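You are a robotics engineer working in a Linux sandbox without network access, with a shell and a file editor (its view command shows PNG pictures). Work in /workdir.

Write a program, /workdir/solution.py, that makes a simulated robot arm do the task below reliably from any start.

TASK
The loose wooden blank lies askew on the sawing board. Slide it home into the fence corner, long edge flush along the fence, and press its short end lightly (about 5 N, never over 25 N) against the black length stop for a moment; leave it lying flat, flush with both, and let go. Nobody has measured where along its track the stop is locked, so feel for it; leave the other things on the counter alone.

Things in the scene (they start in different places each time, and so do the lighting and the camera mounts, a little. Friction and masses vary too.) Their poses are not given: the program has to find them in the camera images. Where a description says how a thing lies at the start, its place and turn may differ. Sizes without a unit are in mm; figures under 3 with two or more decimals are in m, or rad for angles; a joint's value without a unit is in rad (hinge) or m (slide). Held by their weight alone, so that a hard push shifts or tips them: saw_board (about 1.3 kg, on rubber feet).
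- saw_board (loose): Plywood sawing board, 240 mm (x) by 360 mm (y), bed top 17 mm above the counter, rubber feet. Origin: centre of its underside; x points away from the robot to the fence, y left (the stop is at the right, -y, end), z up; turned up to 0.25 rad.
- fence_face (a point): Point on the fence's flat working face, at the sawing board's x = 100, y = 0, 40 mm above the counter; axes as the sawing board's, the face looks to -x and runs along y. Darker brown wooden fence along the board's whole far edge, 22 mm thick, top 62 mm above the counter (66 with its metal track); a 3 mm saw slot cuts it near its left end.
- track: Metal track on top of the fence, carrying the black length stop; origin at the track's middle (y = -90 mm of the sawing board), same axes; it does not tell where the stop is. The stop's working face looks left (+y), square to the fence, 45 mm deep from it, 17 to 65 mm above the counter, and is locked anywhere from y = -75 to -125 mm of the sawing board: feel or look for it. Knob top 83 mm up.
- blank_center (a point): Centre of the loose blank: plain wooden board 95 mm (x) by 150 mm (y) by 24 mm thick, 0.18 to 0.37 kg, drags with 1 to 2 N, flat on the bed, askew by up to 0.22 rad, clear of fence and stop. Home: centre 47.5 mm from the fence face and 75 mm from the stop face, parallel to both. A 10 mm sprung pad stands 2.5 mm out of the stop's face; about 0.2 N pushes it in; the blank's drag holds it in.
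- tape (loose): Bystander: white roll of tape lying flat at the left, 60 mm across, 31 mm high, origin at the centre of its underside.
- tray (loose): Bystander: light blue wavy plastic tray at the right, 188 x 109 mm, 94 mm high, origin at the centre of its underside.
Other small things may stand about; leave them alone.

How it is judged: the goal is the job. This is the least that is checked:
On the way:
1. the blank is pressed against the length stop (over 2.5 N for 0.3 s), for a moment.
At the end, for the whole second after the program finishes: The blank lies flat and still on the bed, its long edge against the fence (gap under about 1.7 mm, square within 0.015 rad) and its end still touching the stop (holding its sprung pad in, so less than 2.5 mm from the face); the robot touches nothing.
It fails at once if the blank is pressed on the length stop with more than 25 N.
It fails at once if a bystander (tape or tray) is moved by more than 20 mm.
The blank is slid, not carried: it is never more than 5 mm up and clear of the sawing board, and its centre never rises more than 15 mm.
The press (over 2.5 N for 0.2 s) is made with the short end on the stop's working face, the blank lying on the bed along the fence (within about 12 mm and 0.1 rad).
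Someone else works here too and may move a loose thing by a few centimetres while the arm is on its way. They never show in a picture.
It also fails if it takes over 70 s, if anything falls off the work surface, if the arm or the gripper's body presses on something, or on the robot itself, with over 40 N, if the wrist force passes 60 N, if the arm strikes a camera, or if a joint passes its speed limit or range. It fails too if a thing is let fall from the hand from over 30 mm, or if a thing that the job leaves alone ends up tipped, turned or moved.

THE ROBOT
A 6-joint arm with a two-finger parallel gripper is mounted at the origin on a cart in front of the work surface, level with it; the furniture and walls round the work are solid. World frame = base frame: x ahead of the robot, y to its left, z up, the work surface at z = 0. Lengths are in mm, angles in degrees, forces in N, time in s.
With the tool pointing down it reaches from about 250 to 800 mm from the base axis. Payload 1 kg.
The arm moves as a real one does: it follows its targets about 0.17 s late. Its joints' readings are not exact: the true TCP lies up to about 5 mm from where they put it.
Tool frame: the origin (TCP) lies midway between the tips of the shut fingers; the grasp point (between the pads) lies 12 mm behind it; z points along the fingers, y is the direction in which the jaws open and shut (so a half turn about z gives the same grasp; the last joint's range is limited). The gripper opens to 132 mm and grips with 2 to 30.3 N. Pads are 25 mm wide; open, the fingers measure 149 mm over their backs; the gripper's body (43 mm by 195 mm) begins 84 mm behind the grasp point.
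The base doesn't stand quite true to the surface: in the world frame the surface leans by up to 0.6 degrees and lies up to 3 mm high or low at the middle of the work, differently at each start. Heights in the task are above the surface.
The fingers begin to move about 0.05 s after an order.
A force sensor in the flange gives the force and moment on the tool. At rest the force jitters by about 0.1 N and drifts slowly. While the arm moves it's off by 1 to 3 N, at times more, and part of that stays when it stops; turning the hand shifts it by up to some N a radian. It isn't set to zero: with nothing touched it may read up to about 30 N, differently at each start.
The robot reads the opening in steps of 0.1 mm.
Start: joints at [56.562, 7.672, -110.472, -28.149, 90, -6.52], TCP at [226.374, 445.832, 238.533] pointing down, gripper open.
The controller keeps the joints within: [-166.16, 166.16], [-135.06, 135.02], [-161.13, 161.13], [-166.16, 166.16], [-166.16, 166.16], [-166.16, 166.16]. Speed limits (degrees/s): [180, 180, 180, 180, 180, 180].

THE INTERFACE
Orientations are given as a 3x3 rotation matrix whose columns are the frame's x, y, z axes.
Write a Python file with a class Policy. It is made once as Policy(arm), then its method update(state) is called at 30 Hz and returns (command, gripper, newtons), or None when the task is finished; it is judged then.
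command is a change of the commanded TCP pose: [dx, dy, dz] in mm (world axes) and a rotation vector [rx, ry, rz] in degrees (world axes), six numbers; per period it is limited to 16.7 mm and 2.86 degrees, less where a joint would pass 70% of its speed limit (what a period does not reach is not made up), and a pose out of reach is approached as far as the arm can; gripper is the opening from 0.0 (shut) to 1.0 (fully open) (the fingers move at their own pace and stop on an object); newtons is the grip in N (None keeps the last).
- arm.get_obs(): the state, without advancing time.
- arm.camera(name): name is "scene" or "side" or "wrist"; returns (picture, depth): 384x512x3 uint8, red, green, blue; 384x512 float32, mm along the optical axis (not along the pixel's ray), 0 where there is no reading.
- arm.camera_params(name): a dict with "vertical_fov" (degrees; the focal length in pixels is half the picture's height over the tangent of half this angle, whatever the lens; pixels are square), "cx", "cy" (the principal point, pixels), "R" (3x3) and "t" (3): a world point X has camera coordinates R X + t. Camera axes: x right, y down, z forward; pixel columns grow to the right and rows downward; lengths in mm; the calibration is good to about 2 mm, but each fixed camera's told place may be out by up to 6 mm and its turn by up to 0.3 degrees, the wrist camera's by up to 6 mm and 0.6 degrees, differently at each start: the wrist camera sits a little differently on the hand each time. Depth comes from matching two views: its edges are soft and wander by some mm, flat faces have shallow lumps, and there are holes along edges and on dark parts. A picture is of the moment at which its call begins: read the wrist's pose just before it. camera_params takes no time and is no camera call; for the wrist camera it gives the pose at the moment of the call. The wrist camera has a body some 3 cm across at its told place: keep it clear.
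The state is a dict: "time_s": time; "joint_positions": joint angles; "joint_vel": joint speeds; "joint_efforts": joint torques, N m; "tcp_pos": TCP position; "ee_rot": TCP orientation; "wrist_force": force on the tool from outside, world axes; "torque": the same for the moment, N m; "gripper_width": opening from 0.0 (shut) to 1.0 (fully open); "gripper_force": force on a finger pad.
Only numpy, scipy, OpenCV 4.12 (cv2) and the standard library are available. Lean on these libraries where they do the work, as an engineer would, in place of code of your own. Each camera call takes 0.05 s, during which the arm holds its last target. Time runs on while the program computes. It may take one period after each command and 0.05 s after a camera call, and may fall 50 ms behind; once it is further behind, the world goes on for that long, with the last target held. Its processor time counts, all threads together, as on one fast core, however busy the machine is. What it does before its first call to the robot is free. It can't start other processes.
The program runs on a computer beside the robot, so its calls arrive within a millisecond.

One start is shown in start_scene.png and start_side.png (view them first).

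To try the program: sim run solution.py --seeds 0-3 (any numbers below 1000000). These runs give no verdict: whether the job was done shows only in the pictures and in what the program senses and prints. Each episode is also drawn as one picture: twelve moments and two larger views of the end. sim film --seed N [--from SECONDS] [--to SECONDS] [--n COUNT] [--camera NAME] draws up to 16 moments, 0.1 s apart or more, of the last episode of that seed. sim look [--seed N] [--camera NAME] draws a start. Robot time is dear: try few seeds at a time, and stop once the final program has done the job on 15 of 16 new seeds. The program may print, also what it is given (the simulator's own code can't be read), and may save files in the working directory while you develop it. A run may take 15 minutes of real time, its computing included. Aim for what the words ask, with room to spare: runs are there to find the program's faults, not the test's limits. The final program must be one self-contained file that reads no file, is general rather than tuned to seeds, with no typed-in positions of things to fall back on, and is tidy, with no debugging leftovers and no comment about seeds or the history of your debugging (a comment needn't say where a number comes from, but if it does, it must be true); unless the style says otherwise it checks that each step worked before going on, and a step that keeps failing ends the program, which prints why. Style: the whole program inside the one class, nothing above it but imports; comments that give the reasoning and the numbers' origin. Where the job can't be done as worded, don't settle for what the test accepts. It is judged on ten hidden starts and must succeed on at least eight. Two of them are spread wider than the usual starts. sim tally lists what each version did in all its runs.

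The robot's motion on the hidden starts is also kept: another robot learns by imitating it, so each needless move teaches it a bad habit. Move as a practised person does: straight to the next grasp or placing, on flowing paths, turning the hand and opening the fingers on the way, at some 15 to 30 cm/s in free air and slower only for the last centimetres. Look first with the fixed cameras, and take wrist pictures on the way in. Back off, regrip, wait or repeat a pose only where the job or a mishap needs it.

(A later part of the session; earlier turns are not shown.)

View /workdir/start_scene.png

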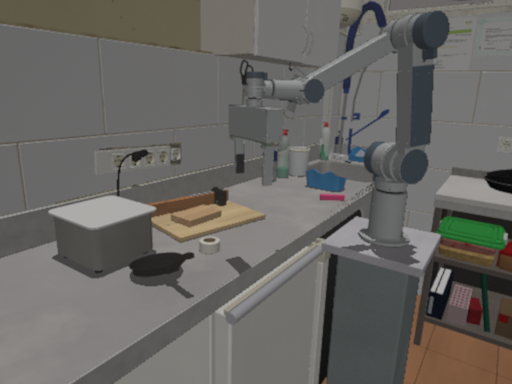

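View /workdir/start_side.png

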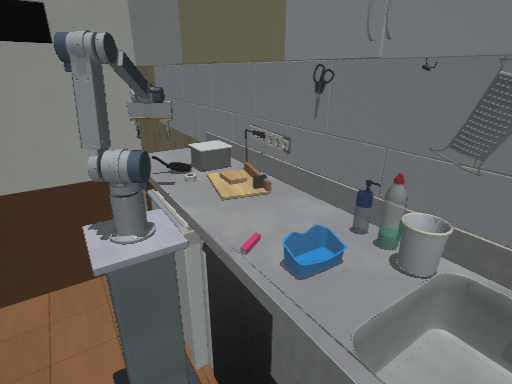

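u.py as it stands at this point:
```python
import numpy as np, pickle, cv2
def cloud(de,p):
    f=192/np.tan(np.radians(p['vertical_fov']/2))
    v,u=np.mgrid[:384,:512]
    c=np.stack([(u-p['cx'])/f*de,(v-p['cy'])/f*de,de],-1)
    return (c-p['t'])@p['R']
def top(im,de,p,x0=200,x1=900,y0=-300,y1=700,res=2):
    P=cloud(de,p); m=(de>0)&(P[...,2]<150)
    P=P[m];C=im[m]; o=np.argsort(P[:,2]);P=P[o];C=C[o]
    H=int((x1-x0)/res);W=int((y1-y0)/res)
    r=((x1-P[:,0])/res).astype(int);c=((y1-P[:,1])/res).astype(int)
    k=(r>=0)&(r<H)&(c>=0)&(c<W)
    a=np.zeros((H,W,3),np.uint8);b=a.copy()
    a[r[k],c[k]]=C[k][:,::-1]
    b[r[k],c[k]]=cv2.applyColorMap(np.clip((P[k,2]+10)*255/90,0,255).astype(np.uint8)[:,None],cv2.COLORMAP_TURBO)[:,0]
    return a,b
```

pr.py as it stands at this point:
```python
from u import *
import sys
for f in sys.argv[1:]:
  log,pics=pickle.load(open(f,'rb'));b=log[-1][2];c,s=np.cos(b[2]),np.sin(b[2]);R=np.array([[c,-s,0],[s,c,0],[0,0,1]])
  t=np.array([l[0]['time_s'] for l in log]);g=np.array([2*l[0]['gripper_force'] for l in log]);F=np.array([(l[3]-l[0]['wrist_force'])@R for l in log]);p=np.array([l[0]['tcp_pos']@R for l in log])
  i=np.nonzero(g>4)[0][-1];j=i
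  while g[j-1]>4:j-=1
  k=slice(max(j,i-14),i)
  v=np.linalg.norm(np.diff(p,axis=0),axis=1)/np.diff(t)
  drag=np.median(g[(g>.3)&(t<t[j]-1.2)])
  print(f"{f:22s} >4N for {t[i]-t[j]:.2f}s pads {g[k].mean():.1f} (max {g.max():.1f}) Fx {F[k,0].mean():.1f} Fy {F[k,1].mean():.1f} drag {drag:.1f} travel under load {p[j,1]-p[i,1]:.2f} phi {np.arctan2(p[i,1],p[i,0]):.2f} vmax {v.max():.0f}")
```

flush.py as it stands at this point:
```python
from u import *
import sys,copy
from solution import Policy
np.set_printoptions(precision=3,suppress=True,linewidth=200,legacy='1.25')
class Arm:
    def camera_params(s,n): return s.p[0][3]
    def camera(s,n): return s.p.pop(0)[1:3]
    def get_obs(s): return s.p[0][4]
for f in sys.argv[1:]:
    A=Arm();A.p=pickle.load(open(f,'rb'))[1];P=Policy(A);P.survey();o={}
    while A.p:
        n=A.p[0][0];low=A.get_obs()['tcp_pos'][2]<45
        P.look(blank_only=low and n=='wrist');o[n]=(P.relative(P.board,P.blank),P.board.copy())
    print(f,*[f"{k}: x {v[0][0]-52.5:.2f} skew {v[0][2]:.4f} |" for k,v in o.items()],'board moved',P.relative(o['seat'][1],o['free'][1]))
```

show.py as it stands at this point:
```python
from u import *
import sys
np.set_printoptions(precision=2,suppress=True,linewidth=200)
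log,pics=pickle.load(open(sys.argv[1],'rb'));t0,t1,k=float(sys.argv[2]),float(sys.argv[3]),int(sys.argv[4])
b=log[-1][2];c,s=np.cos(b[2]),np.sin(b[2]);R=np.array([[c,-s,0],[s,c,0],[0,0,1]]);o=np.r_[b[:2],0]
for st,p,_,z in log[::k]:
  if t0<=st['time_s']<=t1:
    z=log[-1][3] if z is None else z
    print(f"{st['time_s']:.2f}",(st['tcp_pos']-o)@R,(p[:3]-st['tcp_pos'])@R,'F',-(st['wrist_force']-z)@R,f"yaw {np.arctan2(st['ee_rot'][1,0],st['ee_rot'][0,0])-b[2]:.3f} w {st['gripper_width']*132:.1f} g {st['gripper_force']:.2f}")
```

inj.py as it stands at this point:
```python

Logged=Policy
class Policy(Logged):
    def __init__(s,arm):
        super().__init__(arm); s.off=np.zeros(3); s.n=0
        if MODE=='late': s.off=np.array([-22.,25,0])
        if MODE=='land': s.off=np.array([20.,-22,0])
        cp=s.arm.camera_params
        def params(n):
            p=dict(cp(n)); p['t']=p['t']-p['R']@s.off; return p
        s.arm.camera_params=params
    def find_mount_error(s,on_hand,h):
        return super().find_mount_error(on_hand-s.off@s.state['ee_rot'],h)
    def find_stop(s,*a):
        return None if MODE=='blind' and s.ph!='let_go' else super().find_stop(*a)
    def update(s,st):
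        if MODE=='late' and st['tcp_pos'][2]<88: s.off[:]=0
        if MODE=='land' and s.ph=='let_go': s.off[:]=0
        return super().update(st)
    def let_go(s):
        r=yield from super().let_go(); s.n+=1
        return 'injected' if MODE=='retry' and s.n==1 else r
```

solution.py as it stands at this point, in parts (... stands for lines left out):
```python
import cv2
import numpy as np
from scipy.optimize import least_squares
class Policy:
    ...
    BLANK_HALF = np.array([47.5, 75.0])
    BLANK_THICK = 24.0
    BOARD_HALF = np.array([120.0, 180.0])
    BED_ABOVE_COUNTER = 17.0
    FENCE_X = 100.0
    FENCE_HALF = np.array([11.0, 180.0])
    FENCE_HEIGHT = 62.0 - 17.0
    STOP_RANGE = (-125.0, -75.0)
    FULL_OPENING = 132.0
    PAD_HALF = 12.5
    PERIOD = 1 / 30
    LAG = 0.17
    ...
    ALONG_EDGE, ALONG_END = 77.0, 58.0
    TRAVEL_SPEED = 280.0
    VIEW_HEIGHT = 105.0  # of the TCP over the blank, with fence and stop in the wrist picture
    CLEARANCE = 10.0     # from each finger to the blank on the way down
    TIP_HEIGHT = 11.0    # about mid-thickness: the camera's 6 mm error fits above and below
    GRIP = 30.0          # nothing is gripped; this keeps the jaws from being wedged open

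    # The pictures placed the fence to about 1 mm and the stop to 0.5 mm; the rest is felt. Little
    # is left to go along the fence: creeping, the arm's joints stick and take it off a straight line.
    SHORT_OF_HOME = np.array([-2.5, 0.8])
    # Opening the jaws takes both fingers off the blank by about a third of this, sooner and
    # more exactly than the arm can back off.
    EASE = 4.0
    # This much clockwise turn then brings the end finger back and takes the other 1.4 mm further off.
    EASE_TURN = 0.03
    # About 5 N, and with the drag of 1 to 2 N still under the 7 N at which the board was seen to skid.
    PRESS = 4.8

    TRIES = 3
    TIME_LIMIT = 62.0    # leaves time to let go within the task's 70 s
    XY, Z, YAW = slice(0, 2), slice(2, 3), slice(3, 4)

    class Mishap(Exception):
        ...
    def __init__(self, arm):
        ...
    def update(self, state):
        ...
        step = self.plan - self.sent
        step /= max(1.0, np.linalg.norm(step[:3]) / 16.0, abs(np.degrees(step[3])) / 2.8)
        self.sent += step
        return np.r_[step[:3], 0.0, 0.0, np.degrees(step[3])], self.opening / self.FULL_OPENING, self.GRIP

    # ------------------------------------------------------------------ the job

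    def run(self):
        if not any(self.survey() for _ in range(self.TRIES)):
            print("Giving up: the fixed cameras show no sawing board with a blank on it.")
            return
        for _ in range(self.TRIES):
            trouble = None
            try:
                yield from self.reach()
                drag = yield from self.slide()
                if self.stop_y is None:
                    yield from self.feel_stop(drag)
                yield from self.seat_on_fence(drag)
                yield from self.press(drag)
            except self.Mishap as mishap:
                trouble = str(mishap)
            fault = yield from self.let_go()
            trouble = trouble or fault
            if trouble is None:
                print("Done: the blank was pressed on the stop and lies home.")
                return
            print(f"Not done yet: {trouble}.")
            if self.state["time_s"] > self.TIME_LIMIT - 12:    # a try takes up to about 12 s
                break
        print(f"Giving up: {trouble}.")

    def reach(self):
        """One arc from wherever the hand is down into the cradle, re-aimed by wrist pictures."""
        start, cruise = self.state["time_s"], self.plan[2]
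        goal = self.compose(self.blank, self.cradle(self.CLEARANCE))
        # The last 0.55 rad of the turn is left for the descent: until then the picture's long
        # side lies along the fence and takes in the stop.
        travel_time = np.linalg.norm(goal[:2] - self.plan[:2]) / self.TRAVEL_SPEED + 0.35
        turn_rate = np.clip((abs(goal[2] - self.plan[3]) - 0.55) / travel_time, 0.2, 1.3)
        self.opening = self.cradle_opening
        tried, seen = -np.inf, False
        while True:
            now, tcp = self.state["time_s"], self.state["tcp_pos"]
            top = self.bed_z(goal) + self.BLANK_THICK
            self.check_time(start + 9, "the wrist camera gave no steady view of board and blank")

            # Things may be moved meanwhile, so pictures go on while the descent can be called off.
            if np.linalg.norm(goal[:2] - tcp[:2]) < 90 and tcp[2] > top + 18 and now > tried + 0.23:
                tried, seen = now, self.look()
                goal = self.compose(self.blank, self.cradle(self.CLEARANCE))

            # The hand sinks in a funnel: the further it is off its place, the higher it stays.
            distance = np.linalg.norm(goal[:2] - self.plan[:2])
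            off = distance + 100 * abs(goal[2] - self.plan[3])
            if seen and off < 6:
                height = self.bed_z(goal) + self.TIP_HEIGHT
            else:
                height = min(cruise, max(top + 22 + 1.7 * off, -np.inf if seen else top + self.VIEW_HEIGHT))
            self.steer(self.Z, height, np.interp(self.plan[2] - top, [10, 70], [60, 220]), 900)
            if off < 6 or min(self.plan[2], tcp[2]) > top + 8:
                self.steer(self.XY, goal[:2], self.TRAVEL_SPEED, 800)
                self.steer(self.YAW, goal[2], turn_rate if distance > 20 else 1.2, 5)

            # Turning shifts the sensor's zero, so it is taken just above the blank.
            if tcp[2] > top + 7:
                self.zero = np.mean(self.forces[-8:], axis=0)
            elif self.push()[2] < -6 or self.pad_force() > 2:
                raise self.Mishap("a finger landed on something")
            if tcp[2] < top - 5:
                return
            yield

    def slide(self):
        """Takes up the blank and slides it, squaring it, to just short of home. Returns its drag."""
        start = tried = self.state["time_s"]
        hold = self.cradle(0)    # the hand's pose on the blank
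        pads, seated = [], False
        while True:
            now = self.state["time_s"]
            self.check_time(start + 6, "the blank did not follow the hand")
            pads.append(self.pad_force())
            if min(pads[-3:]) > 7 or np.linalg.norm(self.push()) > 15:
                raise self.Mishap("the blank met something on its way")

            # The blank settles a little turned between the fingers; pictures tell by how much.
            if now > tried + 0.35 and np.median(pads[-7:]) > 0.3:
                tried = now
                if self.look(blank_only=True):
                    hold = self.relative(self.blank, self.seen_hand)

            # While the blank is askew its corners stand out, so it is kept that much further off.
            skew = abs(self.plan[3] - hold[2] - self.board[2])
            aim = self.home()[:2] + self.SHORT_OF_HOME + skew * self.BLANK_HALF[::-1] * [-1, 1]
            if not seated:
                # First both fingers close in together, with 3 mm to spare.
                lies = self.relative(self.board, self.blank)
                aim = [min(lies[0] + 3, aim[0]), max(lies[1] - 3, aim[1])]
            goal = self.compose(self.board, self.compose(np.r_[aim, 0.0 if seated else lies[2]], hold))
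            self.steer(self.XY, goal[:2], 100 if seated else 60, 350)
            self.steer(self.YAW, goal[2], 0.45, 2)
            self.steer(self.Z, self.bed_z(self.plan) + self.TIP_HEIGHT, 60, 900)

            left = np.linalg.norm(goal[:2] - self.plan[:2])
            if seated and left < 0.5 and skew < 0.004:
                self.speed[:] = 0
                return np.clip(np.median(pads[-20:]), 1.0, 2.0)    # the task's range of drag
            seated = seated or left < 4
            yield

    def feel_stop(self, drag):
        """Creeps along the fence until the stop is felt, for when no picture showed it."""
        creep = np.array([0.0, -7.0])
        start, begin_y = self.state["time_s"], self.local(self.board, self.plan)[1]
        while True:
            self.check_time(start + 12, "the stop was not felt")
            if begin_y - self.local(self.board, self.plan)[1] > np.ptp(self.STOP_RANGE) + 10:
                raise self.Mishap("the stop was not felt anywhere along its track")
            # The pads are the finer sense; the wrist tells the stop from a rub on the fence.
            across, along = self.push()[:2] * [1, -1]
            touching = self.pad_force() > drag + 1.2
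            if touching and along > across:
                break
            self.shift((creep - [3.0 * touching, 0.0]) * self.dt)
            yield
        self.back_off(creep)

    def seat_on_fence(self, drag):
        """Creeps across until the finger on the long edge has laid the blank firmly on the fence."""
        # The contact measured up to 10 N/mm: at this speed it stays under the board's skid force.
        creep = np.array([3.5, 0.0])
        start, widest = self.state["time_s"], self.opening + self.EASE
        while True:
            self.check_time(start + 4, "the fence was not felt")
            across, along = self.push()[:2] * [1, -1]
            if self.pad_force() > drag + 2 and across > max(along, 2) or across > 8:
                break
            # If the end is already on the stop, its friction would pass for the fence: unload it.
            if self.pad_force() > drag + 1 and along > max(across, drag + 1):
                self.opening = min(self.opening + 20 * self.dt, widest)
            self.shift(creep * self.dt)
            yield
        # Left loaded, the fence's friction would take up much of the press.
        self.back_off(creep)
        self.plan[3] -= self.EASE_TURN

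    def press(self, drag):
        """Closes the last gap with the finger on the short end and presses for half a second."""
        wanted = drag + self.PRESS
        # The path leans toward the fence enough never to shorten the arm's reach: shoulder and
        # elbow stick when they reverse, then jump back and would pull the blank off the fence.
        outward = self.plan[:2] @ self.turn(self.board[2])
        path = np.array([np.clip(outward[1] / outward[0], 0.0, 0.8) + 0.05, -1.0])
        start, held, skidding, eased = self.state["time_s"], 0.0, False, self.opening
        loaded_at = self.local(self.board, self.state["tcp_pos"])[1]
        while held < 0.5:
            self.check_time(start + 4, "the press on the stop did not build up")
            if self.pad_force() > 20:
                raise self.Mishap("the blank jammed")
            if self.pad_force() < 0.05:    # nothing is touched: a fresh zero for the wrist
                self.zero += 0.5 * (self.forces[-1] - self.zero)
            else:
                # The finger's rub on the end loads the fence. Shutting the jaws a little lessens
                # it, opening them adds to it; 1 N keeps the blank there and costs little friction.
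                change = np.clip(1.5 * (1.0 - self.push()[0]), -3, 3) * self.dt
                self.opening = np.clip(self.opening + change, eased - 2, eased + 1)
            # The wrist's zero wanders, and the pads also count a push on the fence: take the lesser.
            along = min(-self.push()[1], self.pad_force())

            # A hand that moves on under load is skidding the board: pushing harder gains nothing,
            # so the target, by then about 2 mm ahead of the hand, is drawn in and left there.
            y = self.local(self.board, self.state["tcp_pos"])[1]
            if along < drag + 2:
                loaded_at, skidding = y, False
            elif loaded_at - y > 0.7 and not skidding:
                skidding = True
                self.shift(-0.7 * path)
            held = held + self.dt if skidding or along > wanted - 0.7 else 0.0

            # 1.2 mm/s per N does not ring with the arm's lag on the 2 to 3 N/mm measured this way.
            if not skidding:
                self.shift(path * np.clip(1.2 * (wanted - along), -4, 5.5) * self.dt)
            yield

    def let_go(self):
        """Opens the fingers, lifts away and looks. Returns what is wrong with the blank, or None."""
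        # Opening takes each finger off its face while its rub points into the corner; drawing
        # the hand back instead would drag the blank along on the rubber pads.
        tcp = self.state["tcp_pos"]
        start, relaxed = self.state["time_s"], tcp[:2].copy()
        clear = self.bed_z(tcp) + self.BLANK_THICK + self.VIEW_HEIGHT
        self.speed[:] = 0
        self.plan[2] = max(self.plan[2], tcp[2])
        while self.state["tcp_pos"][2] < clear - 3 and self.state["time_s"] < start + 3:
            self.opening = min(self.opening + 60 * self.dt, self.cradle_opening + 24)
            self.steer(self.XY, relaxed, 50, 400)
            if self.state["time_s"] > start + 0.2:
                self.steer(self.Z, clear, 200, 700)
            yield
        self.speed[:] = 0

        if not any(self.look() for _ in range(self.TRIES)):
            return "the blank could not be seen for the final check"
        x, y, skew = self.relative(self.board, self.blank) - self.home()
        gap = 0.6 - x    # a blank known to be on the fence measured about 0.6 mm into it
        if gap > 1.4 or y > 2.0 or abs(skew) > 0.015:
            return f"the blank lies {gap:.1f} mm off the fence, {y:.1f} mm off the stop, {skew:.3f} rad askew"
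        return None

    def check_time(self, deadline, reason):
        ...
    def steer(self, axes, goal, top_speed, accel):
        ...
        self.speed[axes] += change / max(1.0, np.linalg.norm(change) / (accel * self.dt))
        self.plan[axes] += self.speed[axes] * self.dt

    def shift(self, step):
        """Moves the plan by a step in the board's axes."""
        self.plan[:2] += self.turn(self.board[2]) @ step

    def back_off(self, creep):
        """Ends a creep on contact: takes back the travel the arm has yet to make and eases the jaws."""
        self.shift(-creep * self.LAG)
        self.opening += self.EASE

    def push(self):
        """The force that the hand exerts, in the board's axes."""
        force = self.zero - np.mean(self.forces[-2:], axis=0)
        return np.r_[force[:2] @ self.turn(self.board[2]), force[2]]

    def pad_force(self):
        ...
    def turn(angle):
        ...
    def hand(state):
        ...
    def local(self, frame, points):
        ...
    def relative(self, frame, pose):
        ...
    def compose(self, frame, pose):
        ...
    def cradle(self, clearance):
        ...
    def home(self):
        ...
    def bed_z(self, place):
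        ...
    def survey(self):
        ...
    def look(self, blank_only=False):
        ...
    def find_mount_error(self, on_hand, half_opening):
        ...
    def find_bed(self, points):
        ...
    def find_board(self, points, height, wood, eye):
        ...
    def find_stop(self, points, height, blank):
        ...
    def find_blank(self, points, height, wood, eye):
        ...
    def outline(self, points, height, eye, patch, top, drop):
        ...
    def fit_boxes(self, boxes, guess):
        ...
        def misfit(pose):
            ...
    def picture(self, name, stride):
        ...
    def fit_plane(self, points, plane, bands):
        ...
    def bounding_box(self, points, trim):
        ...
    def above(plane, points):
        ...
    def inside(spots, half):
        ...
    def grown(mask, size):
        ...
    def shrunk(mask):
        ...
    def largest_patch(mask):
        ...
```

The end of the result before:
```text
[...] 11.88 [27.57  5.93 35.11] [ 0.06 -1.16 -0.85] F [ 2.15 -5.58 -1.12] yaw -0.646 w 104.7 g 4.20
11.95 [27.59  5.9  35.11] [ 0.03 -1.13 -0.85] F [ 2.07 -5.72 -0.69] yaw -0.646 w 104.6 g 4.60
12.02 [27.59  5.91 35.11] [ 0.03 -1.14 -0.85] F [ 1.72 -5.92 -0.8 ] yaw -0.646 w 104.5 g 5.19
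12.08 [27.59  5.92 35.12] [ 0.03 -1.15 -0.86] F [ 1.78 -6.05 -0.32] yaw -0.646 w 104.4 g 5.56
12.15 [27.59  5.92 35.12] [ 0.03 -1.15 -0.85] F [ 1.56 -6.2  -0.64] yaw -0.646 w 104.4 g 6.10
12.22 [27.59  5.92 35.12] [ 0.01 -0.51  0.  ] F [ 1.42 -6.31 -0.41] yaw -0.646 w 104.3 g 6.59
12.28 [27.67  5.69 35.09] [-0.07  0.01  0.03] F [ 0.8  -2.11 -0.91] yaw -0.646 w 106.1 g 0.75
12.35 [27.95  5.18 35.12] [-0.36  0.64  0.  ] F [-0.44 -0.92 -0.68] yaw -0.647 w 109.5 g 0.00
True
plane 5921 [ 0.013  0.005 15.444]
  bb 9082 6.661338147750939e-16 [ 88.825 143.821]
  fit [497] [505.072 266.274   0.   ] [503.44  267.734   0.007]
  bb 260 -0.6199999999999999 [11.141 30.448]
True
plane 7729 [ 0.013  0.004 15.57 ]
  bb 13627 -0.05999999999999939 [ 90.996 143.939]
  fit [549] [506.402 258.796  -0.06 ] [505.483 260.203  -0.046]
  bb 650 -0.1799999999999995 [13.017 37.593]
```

```bash
cd /workdir; python3 - <<'E'
s=open('solution.py').read()
def between(a,b,new):
    global s
    i=s.index(a); j=s.index(b,i); s=s[:i]+new+s[j:]
def rep(a,b):
    global s
    assert s.count(a)==1,(a,s.count(a)); s=s.replace(a,b)
between("    def press(self, drag):","    def let_go(self):",'''    def press(self, drag):
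        """Closes the last gap with the end finger and presses for half a second. Returns the push."""
        wanted = drag + self.PRESS
        # The path leans toward the fence enough never to shorten the arm's reach: shoulder and
        # elbow stick when they reverse, then jump back and would pull the blank off the fence.
        outward = self.plan[:2] @ self.turn(self.board[2])
        path = np.array([np.clip(outward[1] / outward[0], 0.0, 0.8) + 0.05, -1.0])
        start, eased, held = self.state["time_s"], self.opening, []
        loaded_at = self.local(self.board, self.state["tcp_pos"])[1]
        while len(held) * self.PERIOD < 0.5:
            self.check_time(start + 4, "the press on the stop did not build up")
            if np.linalg.norm(self.push()) > 15:
                raise self.Mishap("the blank jammed")
            if self.pad_force() < 0.05:    # nothing is touched: a fresh zero for the wrist
                self.zero += 0.5 * (self.forces[-1] - self.zero)
            else:
                # The finger's rub on the end loads the fence. Shutting the jaws a little lessens
                # it, opening them adds to it; 0.7 N keeps the blank there and costs little friction.
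                change = np.clip(1.5 * (0.7 - self.push()[0]), -3, 1) * self.dt
                self.opening = np.clip(self.opening + change, eased - 1.2, eased + 0.3)
            # The wrist's zero wanders, and the pads also count a push on the fence: take the lesser.
            along = min(-self.push()[1], self.pad_force())

            # A hand that moves on under load is skidding the board. Pushing harder gains nothing,
            # so the force that the board bears is held instead, though not under 3 N on the stop.
            y = self.local(self.board, self.state["tcp_pos"])[1]
            if along < drag + 2:
                loaded_at = y
            elif loaded_at - y > 0.7:
                loaded_at, wanted = y, np.clip(self.pad_force(), drag + 3, wanted)
                self.shift(-0.4 * path)
            held = held + [along] if along > wanted - 0.7 else []

            # 1.2 mm/s per N does not ring with the arm's lag on the 2 to 3 N/mm measured this way.
            self.shift(path * np.clip(1.2 * (wanted - along), -4, 5.5) * self.dt)
            yield
        return np.mean(held)

''')
between("    def run(self):","    def reach(self):",'''    def run(self):
        trouble = None
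        for _ in range(self.TRIES):
            if self.seen_hand is None and not any(self.survey() for _ in range(self.TRIES)):
                trouble = "the fixed cameras show no sawing board with a blank on it"
                break
            try:
                yield from self.reach()
                drag = yield from self.slide()
                if self.stop_y is None:
                    yield from self.feel_stop(drag)
                yield from self.seat_on_fence(drag)
                pushed = yield from self.press(drag)
                trouble = None
            except self.Mishap as mishap:
                trouble = str(mishap)
            yield from self.let_go()
            trouble = trouble or self.inspect()
            if trouble is None:
                print(f"Done: the blank lies home, pushed on the stop with {pushed:.1f} N ({drag:.1f} N of it drag).")
                return
            print(f"Not done yet: {trouble}.")
            if self.state["time_s"] > self.TIME_LIMIT - 10:    # too late for another try
                break
        print(f"Giving up: {trouble}.")

''')
rep('"""Opens the fingers, lifts away and looks. Returns what is wrong with the blank, or None."""','"""Opens the fingers and lifts the hand to where it can see the result."""')
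rep('''        self.speed[:] = 0

        if not any(self.look()''','''        self.speed[:] = 0

    def inspect(self):
        """Says what is wrong with where the blank lies, or None if it is home."""
        if not any(self.look()''')
rep('''            return f"the blank lies {gap:.1f} mm off the fence, {y:.1f} mm off the stop, {skew:.3f} rad askew"
        return None
''','''            return f"the blank lies {gap:.1f} mm off the fence, {y:.1f} mm off the stop, {skew:.3f} rad askew"
        return None
''')
rep('''    # About 5 N, and with the drag of 1 to 2 N still under the 7 N at which the board was seen to skid.
    PRESS = 4.8''','''    # On the stop, over and above the blank's drag: the task's "about 5 N", on the low side because
    # the board was seen to skid under as little as 4.6 N in all.
    PRESS = 4.8''')
rep("The contact measured up to 10 N/mm: at this speed it stays under the board's skid force.","The contact measured up to 10 N/mm; at this speed the force peaks at 4 to 5 N.")
open('solution.py','w').write(s)
t=open('inj.py').read()
t=t.replace("        return None if MODE=='blind' and s.ph!='let_go' else super().find_stop(*a)","""        r=super().find_stop(*a)
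        if s.ph=='let_go' or r is None: return r
        return {'blind':None,'early':r-3.5,'far':r+4}.get(MODE,r)""")
t=t[:t.index("    def let_go")]
open('inj.py','w').write(t)
E
python3 - <<'E'
from u import *
d=pickle.load(open('data/s00.pkl','rb'));im,de,p=d['scene'];P=cloud(de,p)[de>0]
m=np.hypot(P[:,0]-226,P[:,1]-445)<60;print('hand top at TCP z 238:',np.percentile(P[m,2],99.5))
for n in('scene','side'):
  im,de,p=d[n];P=cloud(de,p)[de>0];m=(P[:,0]>560)&(P[:,0]<720)&(P[:,1]>-200)&(P[:,1]<400)&(P[:,2]>250);print(n,m.sum(),np.percentile(P[m],[0.5,3],axis=0) if m.any() else '')
E
rm data/r*.pkl
for m in none:17 early:15 far:10; do (cat solution.py tail.py; echo "MODE='${m%:*}'"; cat inj.py) > dev.py; echo "== $m"; sim run dev.py --seeds ${m#*:} | grep -v ' z[0-9]* True'| cut -c1-330; done; python3 pr.py data/r*.pkl; python3 flush.py data/r*.pkl; python3 show.py data/r510_1.pkl 6.5 7.6 2;  python3 show.py data/r536_212.pkl 4.3 7.6 2
```

```text
hand top at TCP z 238: 476.65720941993794
scene 1954 [[ 579.36861178 -198.54842994  387.69728867]
 [ 583.32888244 -192.27370696  590.53951644]]
side 1076 [[ 584.47270995 -199.15061848  463.71121965]
 [ 585.86928903 -197.26613055  496.56242796]]
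== none:17
seed 17: ran (10.37 s)
  peaks (forces smoothed over 0.04 s; joint_speed as a share of its limit): {'wrist_N': 5.3, 'joint_speed': 0.38}
  printed:
    Done: the blank lies home, pushed on the stop with 4.5 N (1.0 N of it drag).
    [('reach', 0.0), ('slide', 3.23), ('seat_on_fence', 4.75), ('press', 6.05), ('let_go', 7.7), (None, 9.02)] mount [ 3.016 -0.678  0.   ] end [ 1.22  -1.06  -0.008]
    /workdir/data/r510_1.pkl
seed 17 drawn, picture: /workdir/pics/film_48_17.png
1 run
== early:15
seed 15: ran (20.43 s)
  peaks (forces smoothed over 0.04 s; joint_speed as a share of its limit): {'wrist_N': 6.53, 'joint_speed': 0.42}
  printed:
    Not done yet: the blank lies 2.3 mm off the fence, 1.5 mm off the stop, -0.025 rad askew.
    Not done yet: the blank lies 2.4 mm off the fence, 1.7 mm off the stop, -0.023 rad askew.
    Not done yet: the blank lies 2.3 mm off the fence, 1.3 mm off the stop, -0.025 rad askew.
    Giving up: the blank lies 2.3 mm off the fence, 1.3 mm off the stop, -0.025 rad askew.
    [('reach', 0.0), ('slide', 2.87), ('seat_on_fence', 4.38), ('press', 5.98), ('let_go', 7.17), ('reach', 8.42), ('slide', 9.6), ('seat_on_fence', 10.13), ('press', 10.97), ('let_go', 12.73), ('reach', 14.0), ('slide', 15.18), ('seat_on_fence', 15.72), ('press', 16.58), ('let_go', 17.85), (None, 19.08)] mount [-0.004 -4.837  0
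    /workdir/data/r536_212.pkl
seed 15 drawn, picture: /workdir/pics/film_49_15.png
1 run
== far:10
seed 10: ran (11.27 s)
  peaks (forces smoothed over 0.04 s; joint_speed as a share of its limit): {'wrist_N': 6.28, 'joint_speed': 0.42}
  printed:
    Done: the blank lies home, pushed on the stop with 5.3 N (1.0 N of it drag).
    [('reach', 0.0), ('slide', 3.03), ('seat_on_fence', 4.52), ('press', 5.48), ('let_go', 8.63), (None, 9.92)] mount [-3.993 -3.272  0.   ] end [0.32  0.342 0.005]
    /workdir/data/r524_102.pkl
seed 10 drawn, picture: /workdir/pics/film_50_10.png
1 run
data/r510_1.pkl        >4N for 1.03s pads 5.1 (max 5.1) Fx 0.6 Fy -4.6 drag 0.8 travel under load 1.43 phi 0.07 vmax 281
data/r524_102.pkl      >4N for 2.03s pads 16.5 (max 17.3) Fx 1.2 Fy -5.3 drag 1.0 travel under load 1.96 phi 0.38 vmax 282
data/r536_212.pkl      >4N for 0.27s pads 4.5 (max 5.8) Fx 4.4 Fy -5.5 drag 3.9 travel under load 0.10 phi 0.62 vmax 280
data/r510_1.pkl wrist: x 1.22 skew -0.0080 | seat: x 1.61 skew -0.0011 | free: x 1.58 skew -0.0019 | board moved [ 0.203 -0.    -0.002]
data/r524_102.pkl wrist: x 0.32 skew 0.0046 | seat: x 0.43 skew 0.0011 | free: x 0.48 skew -0.0011 | board moved [ 0.906 -0.002 -0.002]
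data/r536_212.pkl wrist: x -1.74 skew -0.0250 | seat: x -2.17 skew -0.0192 | free: x -1.45 skew -0.0290 | board moved [ 0.876 -0.004 -0.003]
6.53 [25.29  2.64 37.68] [-0.25 -1.49 -0.59] F [ 0.74 -1.08  0.22] yaw -0.643 w 100.3 g 0.84
6.60 [25.28  2.47 37.66] [-0.21 -1.62 -0.57] F [ 1.24 -2.81  0.27] yaw -0.644 w 100.3 g 1.57
6.67 [25.28  2.42 37.65] [-0.18 -1.78 -0.56] F [ 1.44 -3.26  0.09] yaw -0.644 w 100.3 g 1.89
6.73 [25.28  2.36 37.64] [-0.16 -1.89 -0.55] F [ 1.84 -4.2  -0.02] yaw -0.644 w 100.3 g 2.38
6.80 [25.34  2.13 37.66] [-0.2  -1.79 -0.57] F [ 1.24 -4.21  0.6 ] yaw -0.644 w 100.2 g 2.26
6.87 [25.38  1.79 37.67] [-0.23 -1.56 -0.59] F [ 0.32 -4.54  1.05] yaw -0.644 w 100.1 g 2.32
6.93 [25.41  1.45 37.68] [-0.31 -0.84 -0.59] F [-0.44 -4.08  1.34] yaw -0.645 w 100.1 g 2.32
7.00 [25.43  1.21 37.68] [-0.32 -0.66 -0.6 ] F [-0.19 -3.98  1.58] yaw -0.645 w 100.1 g 2.29
7.07 [25.43  1.15 37.68] [-0.31 -0.65 -0.59] F [-0.1  -4.05  1.64] yaw -0.645 w 100.2 g 2.31
7.13 [25.43  1.13 37.67] [-0.3  -0.68 -0.58] F [-0.02 -3.99  1.67] yaw -0.645 w 100.2 g 2.29
7.20 [25.42  1.09 37.67] [-0.29 -0.7  -0.58] F [ 0.44 -4.06  1.7 ] yaw -0.645 w 100.3 g 2.34
7.27 [25.42  1.06 37.66] [-0.28 -0.71 -0.58] F [ 0.36 -4.24  1.71] yaw -0.645 w 100.3 g 2.40
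7.33 [25.42  1.02 37.66] [-0.28 -0.68 -0.57] F [ 0.54 -4.78  1.59] yaw -0.645 w 100.4 g 2.50
7.40 [25.42  0.99 37.66] [-0.28 -0.65 -0.57] F [ 0.79 -4.65  1.44] yaw -0.645 w 100.4 g 2.55
7.47 [25.42  0.98 37.66] [-0.28 -0.65 -0.57] F [ 0.41 -4.42  1.63] yaw -0.644 w 100.4 g 2.55
7.53 [25.41  0.98 37.66] [-0.27 -0.65 -0.57] F [ 0.77 -4.53  1.53] yaw -0.644 w 100.5 g 2.55
7.60 [25.41  0.97 37.65] [-0.27 -0.65 -0.57] F [ 0.63 -4.57  1.44] yaw -0.644 w 100.5 g 2.55
4.35 [ 8.54 35.77 32.94] [  6.42 -11.12  -1.18] F [0.74 0.07 0.29] yaw -0.631 w 96.4 g 0.33
4.42 [10.67 32.49 32.9 ] [ 5.09 -8.72 -1.16] F [ 0.56 -0.06  0.24] yaw -0.629 w 96.4 g 0.36
4.48 [12.81 29.15 32.84] [ 3.18 -5.38 -1.1 ] F [ 0.43 -0.76 -0.4 ] yaw -0.629 w 96.4 g 0.42
4.55 [14.38 26.87 32.81] [ 1.85 -3.09 -1.08] F [ 1.85 -4.37  0.87] yaw -0.628 w 96.4 g 2.34
4.62 [14.75 26.48 32.84] [ 1.71 -2.69 -1.11] F [ 2.26 -4.36  1.06] yaw -0.627 w 96.6 g 2.30
4.68 [15.   26.15 32.85] [ 1.69 -2.37 -1.12] F [ 1.73 -4.11  1.29] yaw -0.626 w 97.6 g 1.98
4.75 [15.27 25.78 32.85] [ 1.65 -1.99 -1.12] F [ 1.21 -4.63  1.57] yaw -0.626 w 98.8 g 2.04
4.82 [15.53 25.44 32.87] [ 1.62 -1.65 -1.13] F [ 1.67 -5.14  1.47] yaw -0.626 w 100.0 g 2.32
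4.88 [15.67 25.28 32.88] [ 1.72 -1.48 -1.14] F [ 1.32 -6.34  1.29] yaw -0.626 w 100.3 g 2.79
4.95 [15.72 25.23 32.88] [ 1.91 -1.42 -1.15] F [ 1.52 -6.53  1.29] yaw -0.626 w 100.4 g 2.91
5.02 [15.77 25.12 32.87] [ 2.08 -1.31 -1.13] F [ 1.32 -5.95  1.09] yaw -0.626 w 100.4 g 2.57
5.08 [15.89 24.97 32.87] [ 2.2  -1.15 -1.13] F [ 1.21 -5.45  0.81] yaw -0.626 w 100.4 g 2.58
5.15 [16.01 24.86 32.89] [ 2.31 -1.04 -1.15] F [ 1.44 -5.55  0.88] yaw -0.626 w 100.4 g 2.54
5.22 [16.4  24.93 33.16] [ 2.15 -1.11 -1.43] F [ 0.81 -5.13  1.13] yaw -0.626 w 100.4 g 2.55
5.28 [16.78 25.01 33.43] [ 2.01 -1.18 -1.69] F [ 1.03 -5.43  1.12] yaw -0.626 w 100.4 g 2.61
5.35 [17.06 25.06 33.62] [ 1.97 -1.23 -1.88] F [ 0.84 -5.41  1.26] yaw -0.626 w 100.4 g 2.62
5.42 [17.34 25.11 33.81] [ 1.92 -1.28 -2.08] F [ 1.32 -5.32  1.17] yaw -0.626 w 100.4 g 2.64
5.48 [17.6  25.17 34.  ] [ 1.89 -1.33 -2.27] F [ 1.61 -5.35  1.14] yaw -0.626 w 100.4 g 2.72
5.55 [17.81 25.21 34.15] [ 1.92 -1.37 -2.41] F [ 1.91 -5.67  1.2 ] yaw -0.626 w 100.4 g 2.80
5.62 [18.02 25.25 34.29] [ 1.94 -1.4  -2.56] F [ 1.93 -5.52  1.6 ] yaw -0.626 w 100.4 g 2.80
5.68 [18.29 25.26 34.47] [ 1.9  -1.4  -2.73] F [ 1.75 -5.35  1.56] yaw -0.626 w 100.4 g 2.78
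5.75 [18.6  25.27 34.66] [ 1.83 -1.41 -2.92] F [ 2.25 -5.26  1.26] yaw -0.626 w 100.4 g 2.77
5.82 [18.69 25.25 34.7 ] [ 1.97 -1.38 -2.97] F [ 3.4  -5.24  1.45] yaw -0.626 w 100.4 g 2.87
5.88 [18.78 25.17 34.73] [ 2.11 -1.31 -2.99] F [ 3.42 -4.12  1.64] yaw -0.626 w 100.4 g 2.59
5.95 [18.92 25.05 34.76] [ 2.2  -1.17 -3.03] F [ 3.72 -3.6   1.64] yaw -0.626 w 100.4 g 2.58
6.02 [19.07 24.94 34.77] [ 1.59 -1.25 -3.03] F [ 4.28 -3.64  1.34] yaw -0.626 w 100.4 g 2.52
6.13 [20.18 24.2  34.71] [ 0.88 -1.02 -2.97] F [ 3.45 -2.53  0.09] yaw -0.640 w 103.8 g 1.27
6.20 [20.34 24.28 34.31] [ 0.85 -1.28 -2.57] F [ 5.08 -4.7  -0.72] yaw -0.647 w 103.9 g 2.02
6.27 [20.43 24.27 33.86] [ 0.88 -1.42 -2.12] F [ 3.8  -4.79 -0.56] yaw -0.651 w 103.8 g 1.97
6.33 [20.54 24.19 33.71] [ 0.86 -1.46 -1.97] F [ 3.56 -4.96 -0.25] yaw -0.653 w 103.6 g 2.14
6.40 [20.71 24.05 33.73] [ 0.78 -1.44 -2.  ] F [ 2.86 -4.88  0.34] yaw -0.654 w 103.4 g 2.20
6.47 [20.86 23.88 33.75] [ 0.71 -1.38 -2.02] F [ 2.61 -5.13  0.76] yaw -0.655 w 103.3 g 2.21
6.53 [20.98 23.72 33.75] [ 0.68 -1.33 -2.02] F [ 3.03 -4.92  0.57] yaw -0.655 w 103.3 g 2.21
6.60 [21.08 23.59 33.75] [ 0.67 -1.31 -2.02] F [ 2.76 -5.03  0.5 ] yaw -0.655 w 103.3 g 2.20
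6.67 [21.16 23.48 33.75] [ 0.32 -0.85 -2.02] F [ 2.97 -4.88  0.64] yaw -0.655 w 103.3 g 2.19
6.73 [21.23 23.37 33.75] [ 0.25 -0.75 -2.02] F [ 2.74 -5.    0.35] yaw -0.656 w 103.3 g 2.16
6.80 [21.24 23.36 33.75] [ 0.25 -0.75 -2.02] F [ 2.92 -5.    0.54] yaw -0.656 w 103.3 g 2.15
6.87 [21.24 23.36 33.75] [ 0.26 -0.75 -2.02] F [ 2.93 -4.95  0.44] yaw -0.656 w 103.3 g 2.15
6.93 [21.24 23.36 33.75] [ 0.26 -0.76 -2.02] F [ 2.88 -4.96  0.4 ] yaw -0.656 w 103.3 g 2.15
7.00 [21.24 23.36 33.75] [ 0.27 -0.77 -2.02] F [ 2.93 -4.92  0.23] yaw -0.656 w 103.3 g 2.15
7.07 [21.24 23.36 33.75] [ 0.28 -0.78 -2.02] F [ 2.96 -5.05  0.32] yaw -0.656 w 103.3 g 2.15
7.13 [21.24 23.36 33.75] [ 0.28 -0.78 -2.02] F [ 2.99 -5.    0.33] yaw -0.656 w 103.3 g 2.15
7.20 [21.24 23.36 33.75] [ 0.13 -0.35  0.  ] F [ 2.83 -4.78  0.45] yaw -0.656 w 103.3 g 2.15
7.27 [21.32 22.99 33.66] [-0.02  0.22  0.1 ] F [ 1.07 -1.26 -0.44] yaw -0.657 w 105.1 g 0.53
7.33 [21.87 22.32 33.74] [-0.6   0.97  0.02] F [ 0.71 -0.53 -0.02] yaw -0.659 w 108.6 g 0.00
7.40 [22.23 22.2  33.92] [-0.98  1.13  0.62] F [ 0.54 -0.07 -0.28] yaw -0.659 w 112.4 g 0.00
7.47 [22.29 22.24 33.97] [-1.04  1.11  4.45] F [ 0.56 -0.24 -0.44] yaw -0.660 w 116.4 g 0.00
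7.58 [21.58 21.82 33.83] [-0.33  1.53 20.35] F [ 0.57 -0.26 -0.03] yaw -0.660 w 120.0 g 0.00
```

```bash
cd /workdir; python3 - <<'E'
s=open('solution.py').read()
def between(a,b,new):
    global s
    i=s.index(a); j=s.index(b,i); s=s[:i]+new+s[j:]
def rep(a,b):
    global s
    assert s.count(a)==1,(a,s.count(a)); s=s.replace(a,b)
between("    # The pictures placed the fence","    # On the stop, over",'''    # The pictures placed fence and stop to about 1 mm; the rest is felt. Little is left to go
    # along the fence because, creeping, the arm's joints stick and take it off a straight line.
    SHORT_OF_HOME = np.array([-2.5, 1.4])
    # Opening the jaws by 6 mm takes both fingers some 2 mm off the blank, sooner and more exactly
    # than the arm can back off. Turning 0.05 rad clockwise then brings the end finger nearly back
    # and doubles the other's gap.
    EASE, EASE_TURN = 6.0, 0.05
''')
rep('''            self.shift((creep - [3.0 * touching, 0.0]) * self.dt)
            yield
        self.back_off(creep)
''','''            self.shift((creep - [3.0 * touching, 0.0]) * self.dt)
            yield
        self.shift(-creep * self.LAG)    # takes back the travel that the arm has yet to make
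''')
between('''        start, widest = self.state["time_s"]''',"    def press(self",'''        start = self.state["time_s"]
        while True:
            self.check_time(start + 5, "the fence was not felt")
            across, along = self.push()[:2] * [1, -1]
            if self.pad_force() > drag + 2 and across > max(along, 0) + 2 or across > 8:
                break
            # If the end is already on the stop, friction there holds the blank off the fence:
            # the hand gives way from the stop first.
            snag = np.clip((along - 1) / 2, 0, 1) if self.pad_force() > drag + 1 else 0.0
            self.shift(((1 - snag) * creep + [0.0, 8 * snag]) * self.dt)
            yield
        # Left loaded, the fence's friction would take up much of the press.
        self.shift(-creep * self.LAG)
        self.opening += self.EASE
        self.plan[3] -= self.EASE_TURN

''')
between("    def back_off(self","    def push(self)","")
rep("np.clip(self.pad_force(), drag + 3, wanted)","np.clip(along, drag + 3, wanted)")
open('solution.py','w').write(s)
E
rm data/r*.pkl
for m in early:15 blind:12 none:13; do (cat solution.py tail.py; echo "MODE='${m%:*}'"; cat inj.py) > dev.py; echo "== $m"; sim run dev.py --seeds ${m#*:} | grep -v ' z[0-9]* True'| cut -c1-330; done; python3 pr.py data/r*.pkl; python3 flush.py data/r*.pkl;  python3 show.py data/r536_212.pkl 4.4 9 3; echo;  python3 show.py data/r518_189.pkl 5.1 7.4 2
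```

```text
== early:15
seed 15: ran (10.83 s)
  peaks (forces smoothed over 0.04 s; joint_speed as a share of its limit): {'wrist_N': 5.7, 'joint_speed': 0.42}
  printed:
    Done: the blank lies home, pushed on the stop with 4.8 N (1.0 N of it drag).
    [('reach', 0.0), ('slide', 2.87), ('seat_on_fence', 4.38), ('press', 6.48), ('let_go', 8.23), (None, 9.48)] mount [-0.004 -4.837  0.   ] end [0.272 0.607 0.001]
    /workdir/data/r536_212.pkl
seed 15 drawn, picture: /workdir/pics/film_51_15.png
1 run
== blind:12
seed 12: ran (15.17 s)
  peaks (forces smoothed over 0.04 s; joint_speed as a share of its limit): {'wrist_N': 5.97, 'joint_speed': 0.39}
  printed:
    Done: the blank lies home, pushed on the stop with 5.7 N (1.0 N of it drag).
    [('reach', 0.0), ('slide', 2.67), ('feel_stop', 4.03), ('seat_on_fence', 9.15), ('press', 10.95), ('let_go', 12.6), (None, 13.82)] mount [1.282 0.03  0.   ] end [ 0.664 -0.465 -0.006]
    /workdir/data/r494_203.pkl
seed 12 drawn, picture: /workdir/pics/film_52_12.png
1 run
== none:13
seed 13: ran (9.5 s)
  peaks (forces smoothed over 0.04 s; joint_speed as a share of its limit): {'wrist_N': 6.37, 'joint_speed': 0.38}
  printed:
    Done: the blank lies home, pushed on the stop with 6.1 N (1.0 N of it drag).
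    [('reach', 0.0), ('slide', 2.83), ('seat_on_fence', 4.42), ('press', 5.42), ('let_go', 6.87), (None, 8.15)] mount [-0.617  3.357  0.   ] end [0.776 0.094 0.001]
    /workdir/data/r518_189.pkl
seed 13 drawn, picture: /workdir/pics/film_53_13.png
1 run
data/r494_203.pkl      >4N for 0.60s pads 8.1 (max 8.7) Fx 2.4 Fy -5.6 drag 0.8 travel under load 0.40 phi 0.54 vmax 280
data/r518_189.pkl      >4N for 0.60s pads 6.2 (max 6.2) Fx 1.5 Fy -7.1 drag 0.6 travel under load 0.03 phi 0.44 vmax 280
data/r536_212.pkl      >4N for 0.80s pads 7.8 (max 7.8) Fx 2.6 Fy -4.8 drag 1.2 travel under load 0.78 phi 0.61 vmax 280
data/r494_203.pkl wrist: x 0.66 skew -0.0055 | seat: x 0.98 skew -0.0032 | free: x 0.94 skew -0.0023 | board moved [ 0.294  0.003 -0.001]
data/r518_189.pkl wrist: x 0.78 skew 0.0009 | seat: x 0.92 skew -0.0002 | free: x 1.05 skew -0.0018 | board moved [-0.012 -0.     0.   ]
data/r536_212.pkl wrist: x 0.27 skew 0.0013 | seat: x 0.41 skew -0.0018 | free: x 0.38 skew -0.0035 | board moved [ 0.464 -0.001 -0.001]
4.45 [17.37 25.3  32.86] [ 3.93 -6.92 -1.12] F [ 0.31 -0.36  0.14] yaw -0.646 w 96.4 g 0.36
4.55 [19.97 21.25 32.8 ] [ 1.68 -2.87 -1.06] F [ 0.68 -0.68  0.43] yaw -0.646 w 96.4 g 0.79
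4.65 [20.38 20.84 32.84] [ 1.29 -1.69 -1.1 ] F [ 2.43 -5.25  1.1 ] yaw -0.643 w 96.4 g 2.59
4.75 [20.38 20.83 32.84] [ 1.28 -0.88 -1.1 ] F [ 2.17 -5.38  1.29] yaw -0.642 w 96.4 g 2.52
4.85 [20.38 20.83 32.84] [ 1.28 -0.08 -1.09] F [ 2.02 -5.28  1.33] yaw -0.642 w 96.4 g 2.53
4.95 [20.38 20.83 32.84] [ 1.28  0.72 -1.1 ] F [ 2.23 -5.28  1.25] yaw -0.642 w 96.4 g 2.53
5.05 [20.39 20.83 32.84] [ 1.27  1.52 -1.1 ] F [ 2.39 -4.84  1.3 ] yaw -0.642 w 96.4 g 2.51
5.15 [20.87 21.   33.21] [ 0.79  2.15 -1.46] F [ 1.55 -2.87  1.4 ] yaw -0.644 w 96.4 g 1.66
5.25 [22.21 21.3  34.2 ] [-0.33  2.13 -2.46] F [ 0.44 -0.71  1.72] yaw -0.646 w 96.4 g 0.91
5.35 [23.49 21.77 34.81] [-1.26  1.67 -3.07] F [0.45 0.27 0.02] yaw -0.647 w 96.4 g 0.49
5.45 [23.88 22.02 34.28] [-1.31  1.42 -2.54] F [ 1.14  0.58 -1.09] yaw -0.648 w 96.4 g 0.52
5.55 [23.68 22.47 33.5 ] [-0.75  0.97 -1.76] F [ 0.67  0.02 -0.5 ] yaw -0.647 w 96.4 g 0.12
5.65 [23.57 23.03 33.06] [-0.29  0.42 -1.31] F [ 0.26 -0.22 -0.27] yaw -0.646 w 96.4 g 0.04
5.75 [23.59 23.42 32.86] [ 0.04  0.03 -1.12] F [ 0.74  0.15 -0.55] yaw -0.646 w 96.4 g 0.11
5.85 [23.68 23.59 32.72] [ 0.3  -0.14 -0.97] F [ 1.43  0.8  -0.41] yaw -0.646 w 96.4 g 0.30
5.95 [23.93 23.74 32.71] [ 0.4  -0.29 -0.96] F [ 1.34  0.82 -0.58] yaw -0.646 w 96.4 g 0.41
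6.05 [24.16 23.87 32.67] [ 0.52 -0.43 -0.93] F [ 2.14  0.67 -1.28] yaw -0.646 w 96.4 g 0.70
6.15 [24.33 24.01 32.63] [ 0.7  -0.56 -0.88] F [ 2.03  0.9  -1.8 ] yaw -0.645 w 96.4 g 0.76
6.25 [24.6  24.24 32.66] [ 0.78 -0.79 -0.91] F [ 1.84  0.61 -1.76] yaw -0.645 w 96.4 g 0.76
6.35 [24.86 24.43 32.66] [ 0.87 -0.99 -0.92] F [ 1.99  0.82 -1.7 ] yaw -0.644 w 96.4 g 0.80
6.45 [24.99 24.51 32.58] [ 1.09 -1.06 -0.84] F [ 3.35  1.33 -2.76] yaw -0.644 w 96.4 g 1.42
6.60 [25.35 24.84 32.67] [ 0.76 -2.22 -0.92] F [ 0.15 -0.03 -0.26] yaw -0.657 w 100.5 g 0.00
6.70 [25.45 24.89 32.73] [ 1.08 -2.82 -0.98] F [-0.06  0.   -0.18] yaw -0.677 w 102.0 g 0.00
6.80 [25.47 24.86 32.73] [ 1.47 -3.34 -0.99] F [ 0.14 -0.16  0.11] yaw -0.685 w 102.2 g 0.00
6.90 [26.02 24.09 32.73] [ 1.34 -3.12 -0.98] F [-0.05  0.2  -0.45] yaw -0.690 w 102.2 g 0.00
7.00 [26.79 23.01 32.73] [ 0.99 -2.58 -0.99] F [-0.13  0.19 -0.13] yaw -0.692 w 102.2 g 0.00
7.10 [27.16 22.47 32.72] [ 1.02 -2.59 -0.97] F [ 0.52 -1.15  0.15] yaw -0.694 w 102.2 g 0.55
7.20 [27.6  21.85 32.71] [ 1.01 -2.52 -0.97] F [ 0.49 -0.42  0.17] yaw -0.695 w 102.2 g 0.57
7.30 [28.13 21.09 32.71] [ 0.89 -2.31 -0.97] F [ 1.19 -0.45  0.32] yaw -0.695 w 102.2 g 0.59
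7.40 [28.36 20.75 32.7 ] [ 1.01 -2.44 -0.96] F [ 2.85 -2.69  0.22] yaw -0.694 w 102.2 g 1.58
7.50 [28.44 20.67 32.71] [ 1.13 -2.62 -0.96] F [ 3.36 -4.4   0.5 ] yaw -0.693 w 102.0 g 2.37
7.60 [28.63 20.45 32.72] [ 1.04 -2.54 -0.98] F [ 2.32 -4.83  0.61] yaw -0.693 w 101.8 g 2.48
7.70 [28.87 20.11 32.72] [ 0.89 -2.31 -0.98] F [ 2.48 -5.01  0.66] yaw -0.693 w 101.5 g 3.10
7.80 [28.99 19.92 32.72] [ 0.47 -1.72 -0.97] F [ 2.74 -4.82  0.55] yaw -0.693 w 101.3 g 3.86
7.90 [29.   19.92 32.72] [ 0.48 -1.75 -0.98] F [ 2.58 -4.74  0.72] yaw -0.693 w 101.3 g 3.90
8.00 [29.   19.92 32.72] [ 0.5  -1.77 -0.97] F [ 2.62 -4.97  0.71] yaw -0.693 w 101.3 g 3.92
8.10 [29.   19.92 32.72] [ 0.51 -1.78 -0.98] F [ 2.49 -4.78  0.82] yaw -0.693 w 101.3 g 3.92
8.20 [29.   19.92 32.72] [ 0.51 -1.79 -0.98] F [ 2.7  -4.95  0.83] yaw -0.693 w 101.3 g 3.92
8.30 [28.97 19.85 32.69] [ 0.2  -0.53  0.03] F [ 3.92 -2.86 -0.1 ] yaw -0.693 w 101.8 g 1.48
8.40 [29.65 18.88 32.73] [-0.61  0.86 -0.01] F [0.22 0.53 0.42] yaw -0.694 w 106.6 g 0.00
8.50 [29.75 18.74 32.73] [-0.73  1.13  2.33] F [0.19 0.39 0.46] yaw -0.696 w 112.4 g 0.00
8.65 [29.01 18.33 32.14] [-0.01  1.59 21.02] F [ 0.22 -0.02  0.53] yaw -0.697 w 119.0 g 0.00
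8.75 [28.07 17.8  36.94] [ 0.92  2.12 35.35] F [-0.11  0.64  2.  ] yaw -0.697 w 120.2 g 0.00
8.85 [29.16 18.41 53.47] [-0.16  1.51 38.84] F [-0.06  0.32  1.12] yaw -0.697 w 120.4 g 0.00
8.95 [30.01 18.89 73.04] [-1.01  1.03 39.03] F [ 0.28 -0.06  1.26] yaw -0.697 w 120.4 g 0.00

5.15 [23.01 -0.58 37.14] [ 0.51 -0.6  -2.06] F [-0.14 -0.14  1.14] yaw -0.621 w 96.4 g 0.26
5.22 [23.56 -0.52 37.51] [ 0.19 -0.66 -2.43] F [0.53 0.18 1.53] yaw -0.621 w 96.4 g 0.26
5.28 [23.94 -0.46 37.75] [ 0.05 -0.71 -2.66] F [ 1.26 -0.25  1.41] yaw -0.621 w 96.4 g 0.48
5.35 [24.03 -0.46 37.47] [ 0.19 -0.72 -2.39] F [ 1.83 -0.02  0.15] yaw -0.621 w 96.4 g 0.81
5.42 [24.17 -0.42 37.18] [-0.32 -0.93 -2.1 ] F [ 3.66  0.33 -2.32] yaw -0.621 w 96.4 g 1.71
5.53 [24.6  -0.54 36.87] [-0.43 -1.46 -1.79] F [-0.25  0.01  0.12] yaw -0.634 w 100.5 g 0.00
5.60 [24.65 -0.79 36.58] [-0.29 -1.57 -1.5 ] F [0.01 0.02 0.09] yaw -0.650 w 101.8 g 0.00
5.67 [24.75 -1.12 36.43] [-0.2  -1.61 -1.35] F [-0.1   0.02  0.28] yaw -0.659 w 102.1 g 0.00
5.73 [24.84 -1.4  36.36] [-0.1  -1.7  -1.28] F [ 0.74 -1.5  -0.35] yaw -0.664 w 102.2 g 0.65
5.80 [24.88 -1.51 36.33] [ 0.06 -1.94 -1.24] F [ 1.21 -1.8  -0.6 ] yaw -0.667 w 102.2 g 0.69
5.87 [24.98 -1.76 36.3 ] [ 0.13 -2.04 -1.21] F [ 1.07 -1.99 -0.67] yaw -0.668 w 102.2 g 0.68
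5.93 [25.15 -2.15 36.26] [ 0.15 -2.01 -1.18] F [ 1.59 -2.16 -0.69] yaw -0.669 w 102.2 g 0.68
6.00 [25.34 -2.59 36.22] [ 0.15 -1.92 -1.14] F [ 1.75 -2.13 -0.72] yaw -0.670 w 102.1 g 0.69
6.07 [25.53 -3.04 36.19] [ 0.14 -1.83 -1.11] F [ 1.35 -1.83 -0.75] yaw -0.671 w 102.1 g 0.70
6.13 [25.72 -3.46 36.16] [ 0.13 -1.75 -1.08] F [ 1.63 -2.41 -0.32] yaw -0.672 w 102.0 g 0.79
6.20 [25.78 -3.57 36.15] [ 0.2  -1.89 -1.07] F [ 2.7  -3.99 -0.89] yaw -0.672 w 101.9 g 1.42
6.27 [25.83 -3.63 36.14] [ 0.25 -2.02 -1.06] F [ 2.63 -4.83 -0.98] yaw -0.671 w 101.8 g 1.81
6.33 [25.87 -3.67 36.15] [ 0.27 -2.09 -1.06] F [ 2.45 -5.55 -0.99] yaw -0.670 w 101.6 g 2.30
6.40 [25.9  -3.69 36.15] [ 0.26 -2.11 -1.07] F [ 1.99 -6.49 -0.85] yaw -0.670 w 101.5 g 2.76
6.47 [25.92 -3.67 36.15] [ 0.23 -2.12 -1.07] F [ 1.63 -6.96 -0.67] yaw -0.670 w 101.3 g 3.02
6.53 [25.93 -3.68 36.16] [ 0.21 -2.08 -1.07] F [ 1.4  -7.04 -0.47] yaw -0.669 w 101.3 g 3.10
6.60 [25.93 -3.68 36.15] [ 0.19 -2.05 -1.07] F [ 1.57 -7.13 -0.51] yaw -0.669 w 101.3 g 3.11
6.67 [25.93 -3.68 36.16] [ 0.17 -2.01 -1.07] F [ 1.43 -7.3  -0.27] yaw -0.669 w 101.3 g 3.11
6.73 [25.93 -3.68 36.15] [ 0.15 -1.98 -1.07] F [ 1.39 -7.26 -0.42] yaw -0.669 w 101.3 g 3.11
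6.80 [25.93 -3.68 36.15] [ 0.14 -1.95 -1.07] F [ 1.53 -7.23 -0.3 ] yaw -0.669 w 101.3 g 3.11
6.87 [25.93 -3.68 36.15] [ 0.1  -1.48  0.  ] F [ 1.45 -7.03 -0.47] yaw -0.669 w 101.3 g 3.11
6.93 [25.87 -3.78 36.1 ] [ 0.1  -0.56  0.05] F [ 4.17 -4.36 -1.93] yaw -0.669 w 101.8 g 1.73
7.00 [26.17 -4.49 36.09] [-0.22  0.52  0.06] F [ 0.06 -0.7  -0.3 ] yaw -0.670 w 104.7 g 0.33
7.07 [26.21 -5.13 35.94] [-0.27  1.32  0.21] F [-0.96  0.05 -0.38] yaw -0.671 w 108.5 g 0.00
7.13 [26.01 -5.23 35.78] [-0.08  1.5   2.7 ] F [-1.19 -0.36 -0.22] yaw -0.672 w 112.4 g 0.00
7.20 [26.   -5.23 35.77] [-0.07  1.52  8.17] F [-1.19 -0.16 -0.27] yaw -0.673 w 116.4 g 0.00
7.32 [25.51 -5.41 36.34] [ 0.42  1.72 26.09] F [-0.67  0.11  0.47] yaw -0.673 w 120.0 g 0.00
7.38 [24.87 -5.63 39.89] [ 1.06  1.95 35.81] F [-0.98  0.95  0.94] yaw -0.674 w 120.3 g 0.00
```

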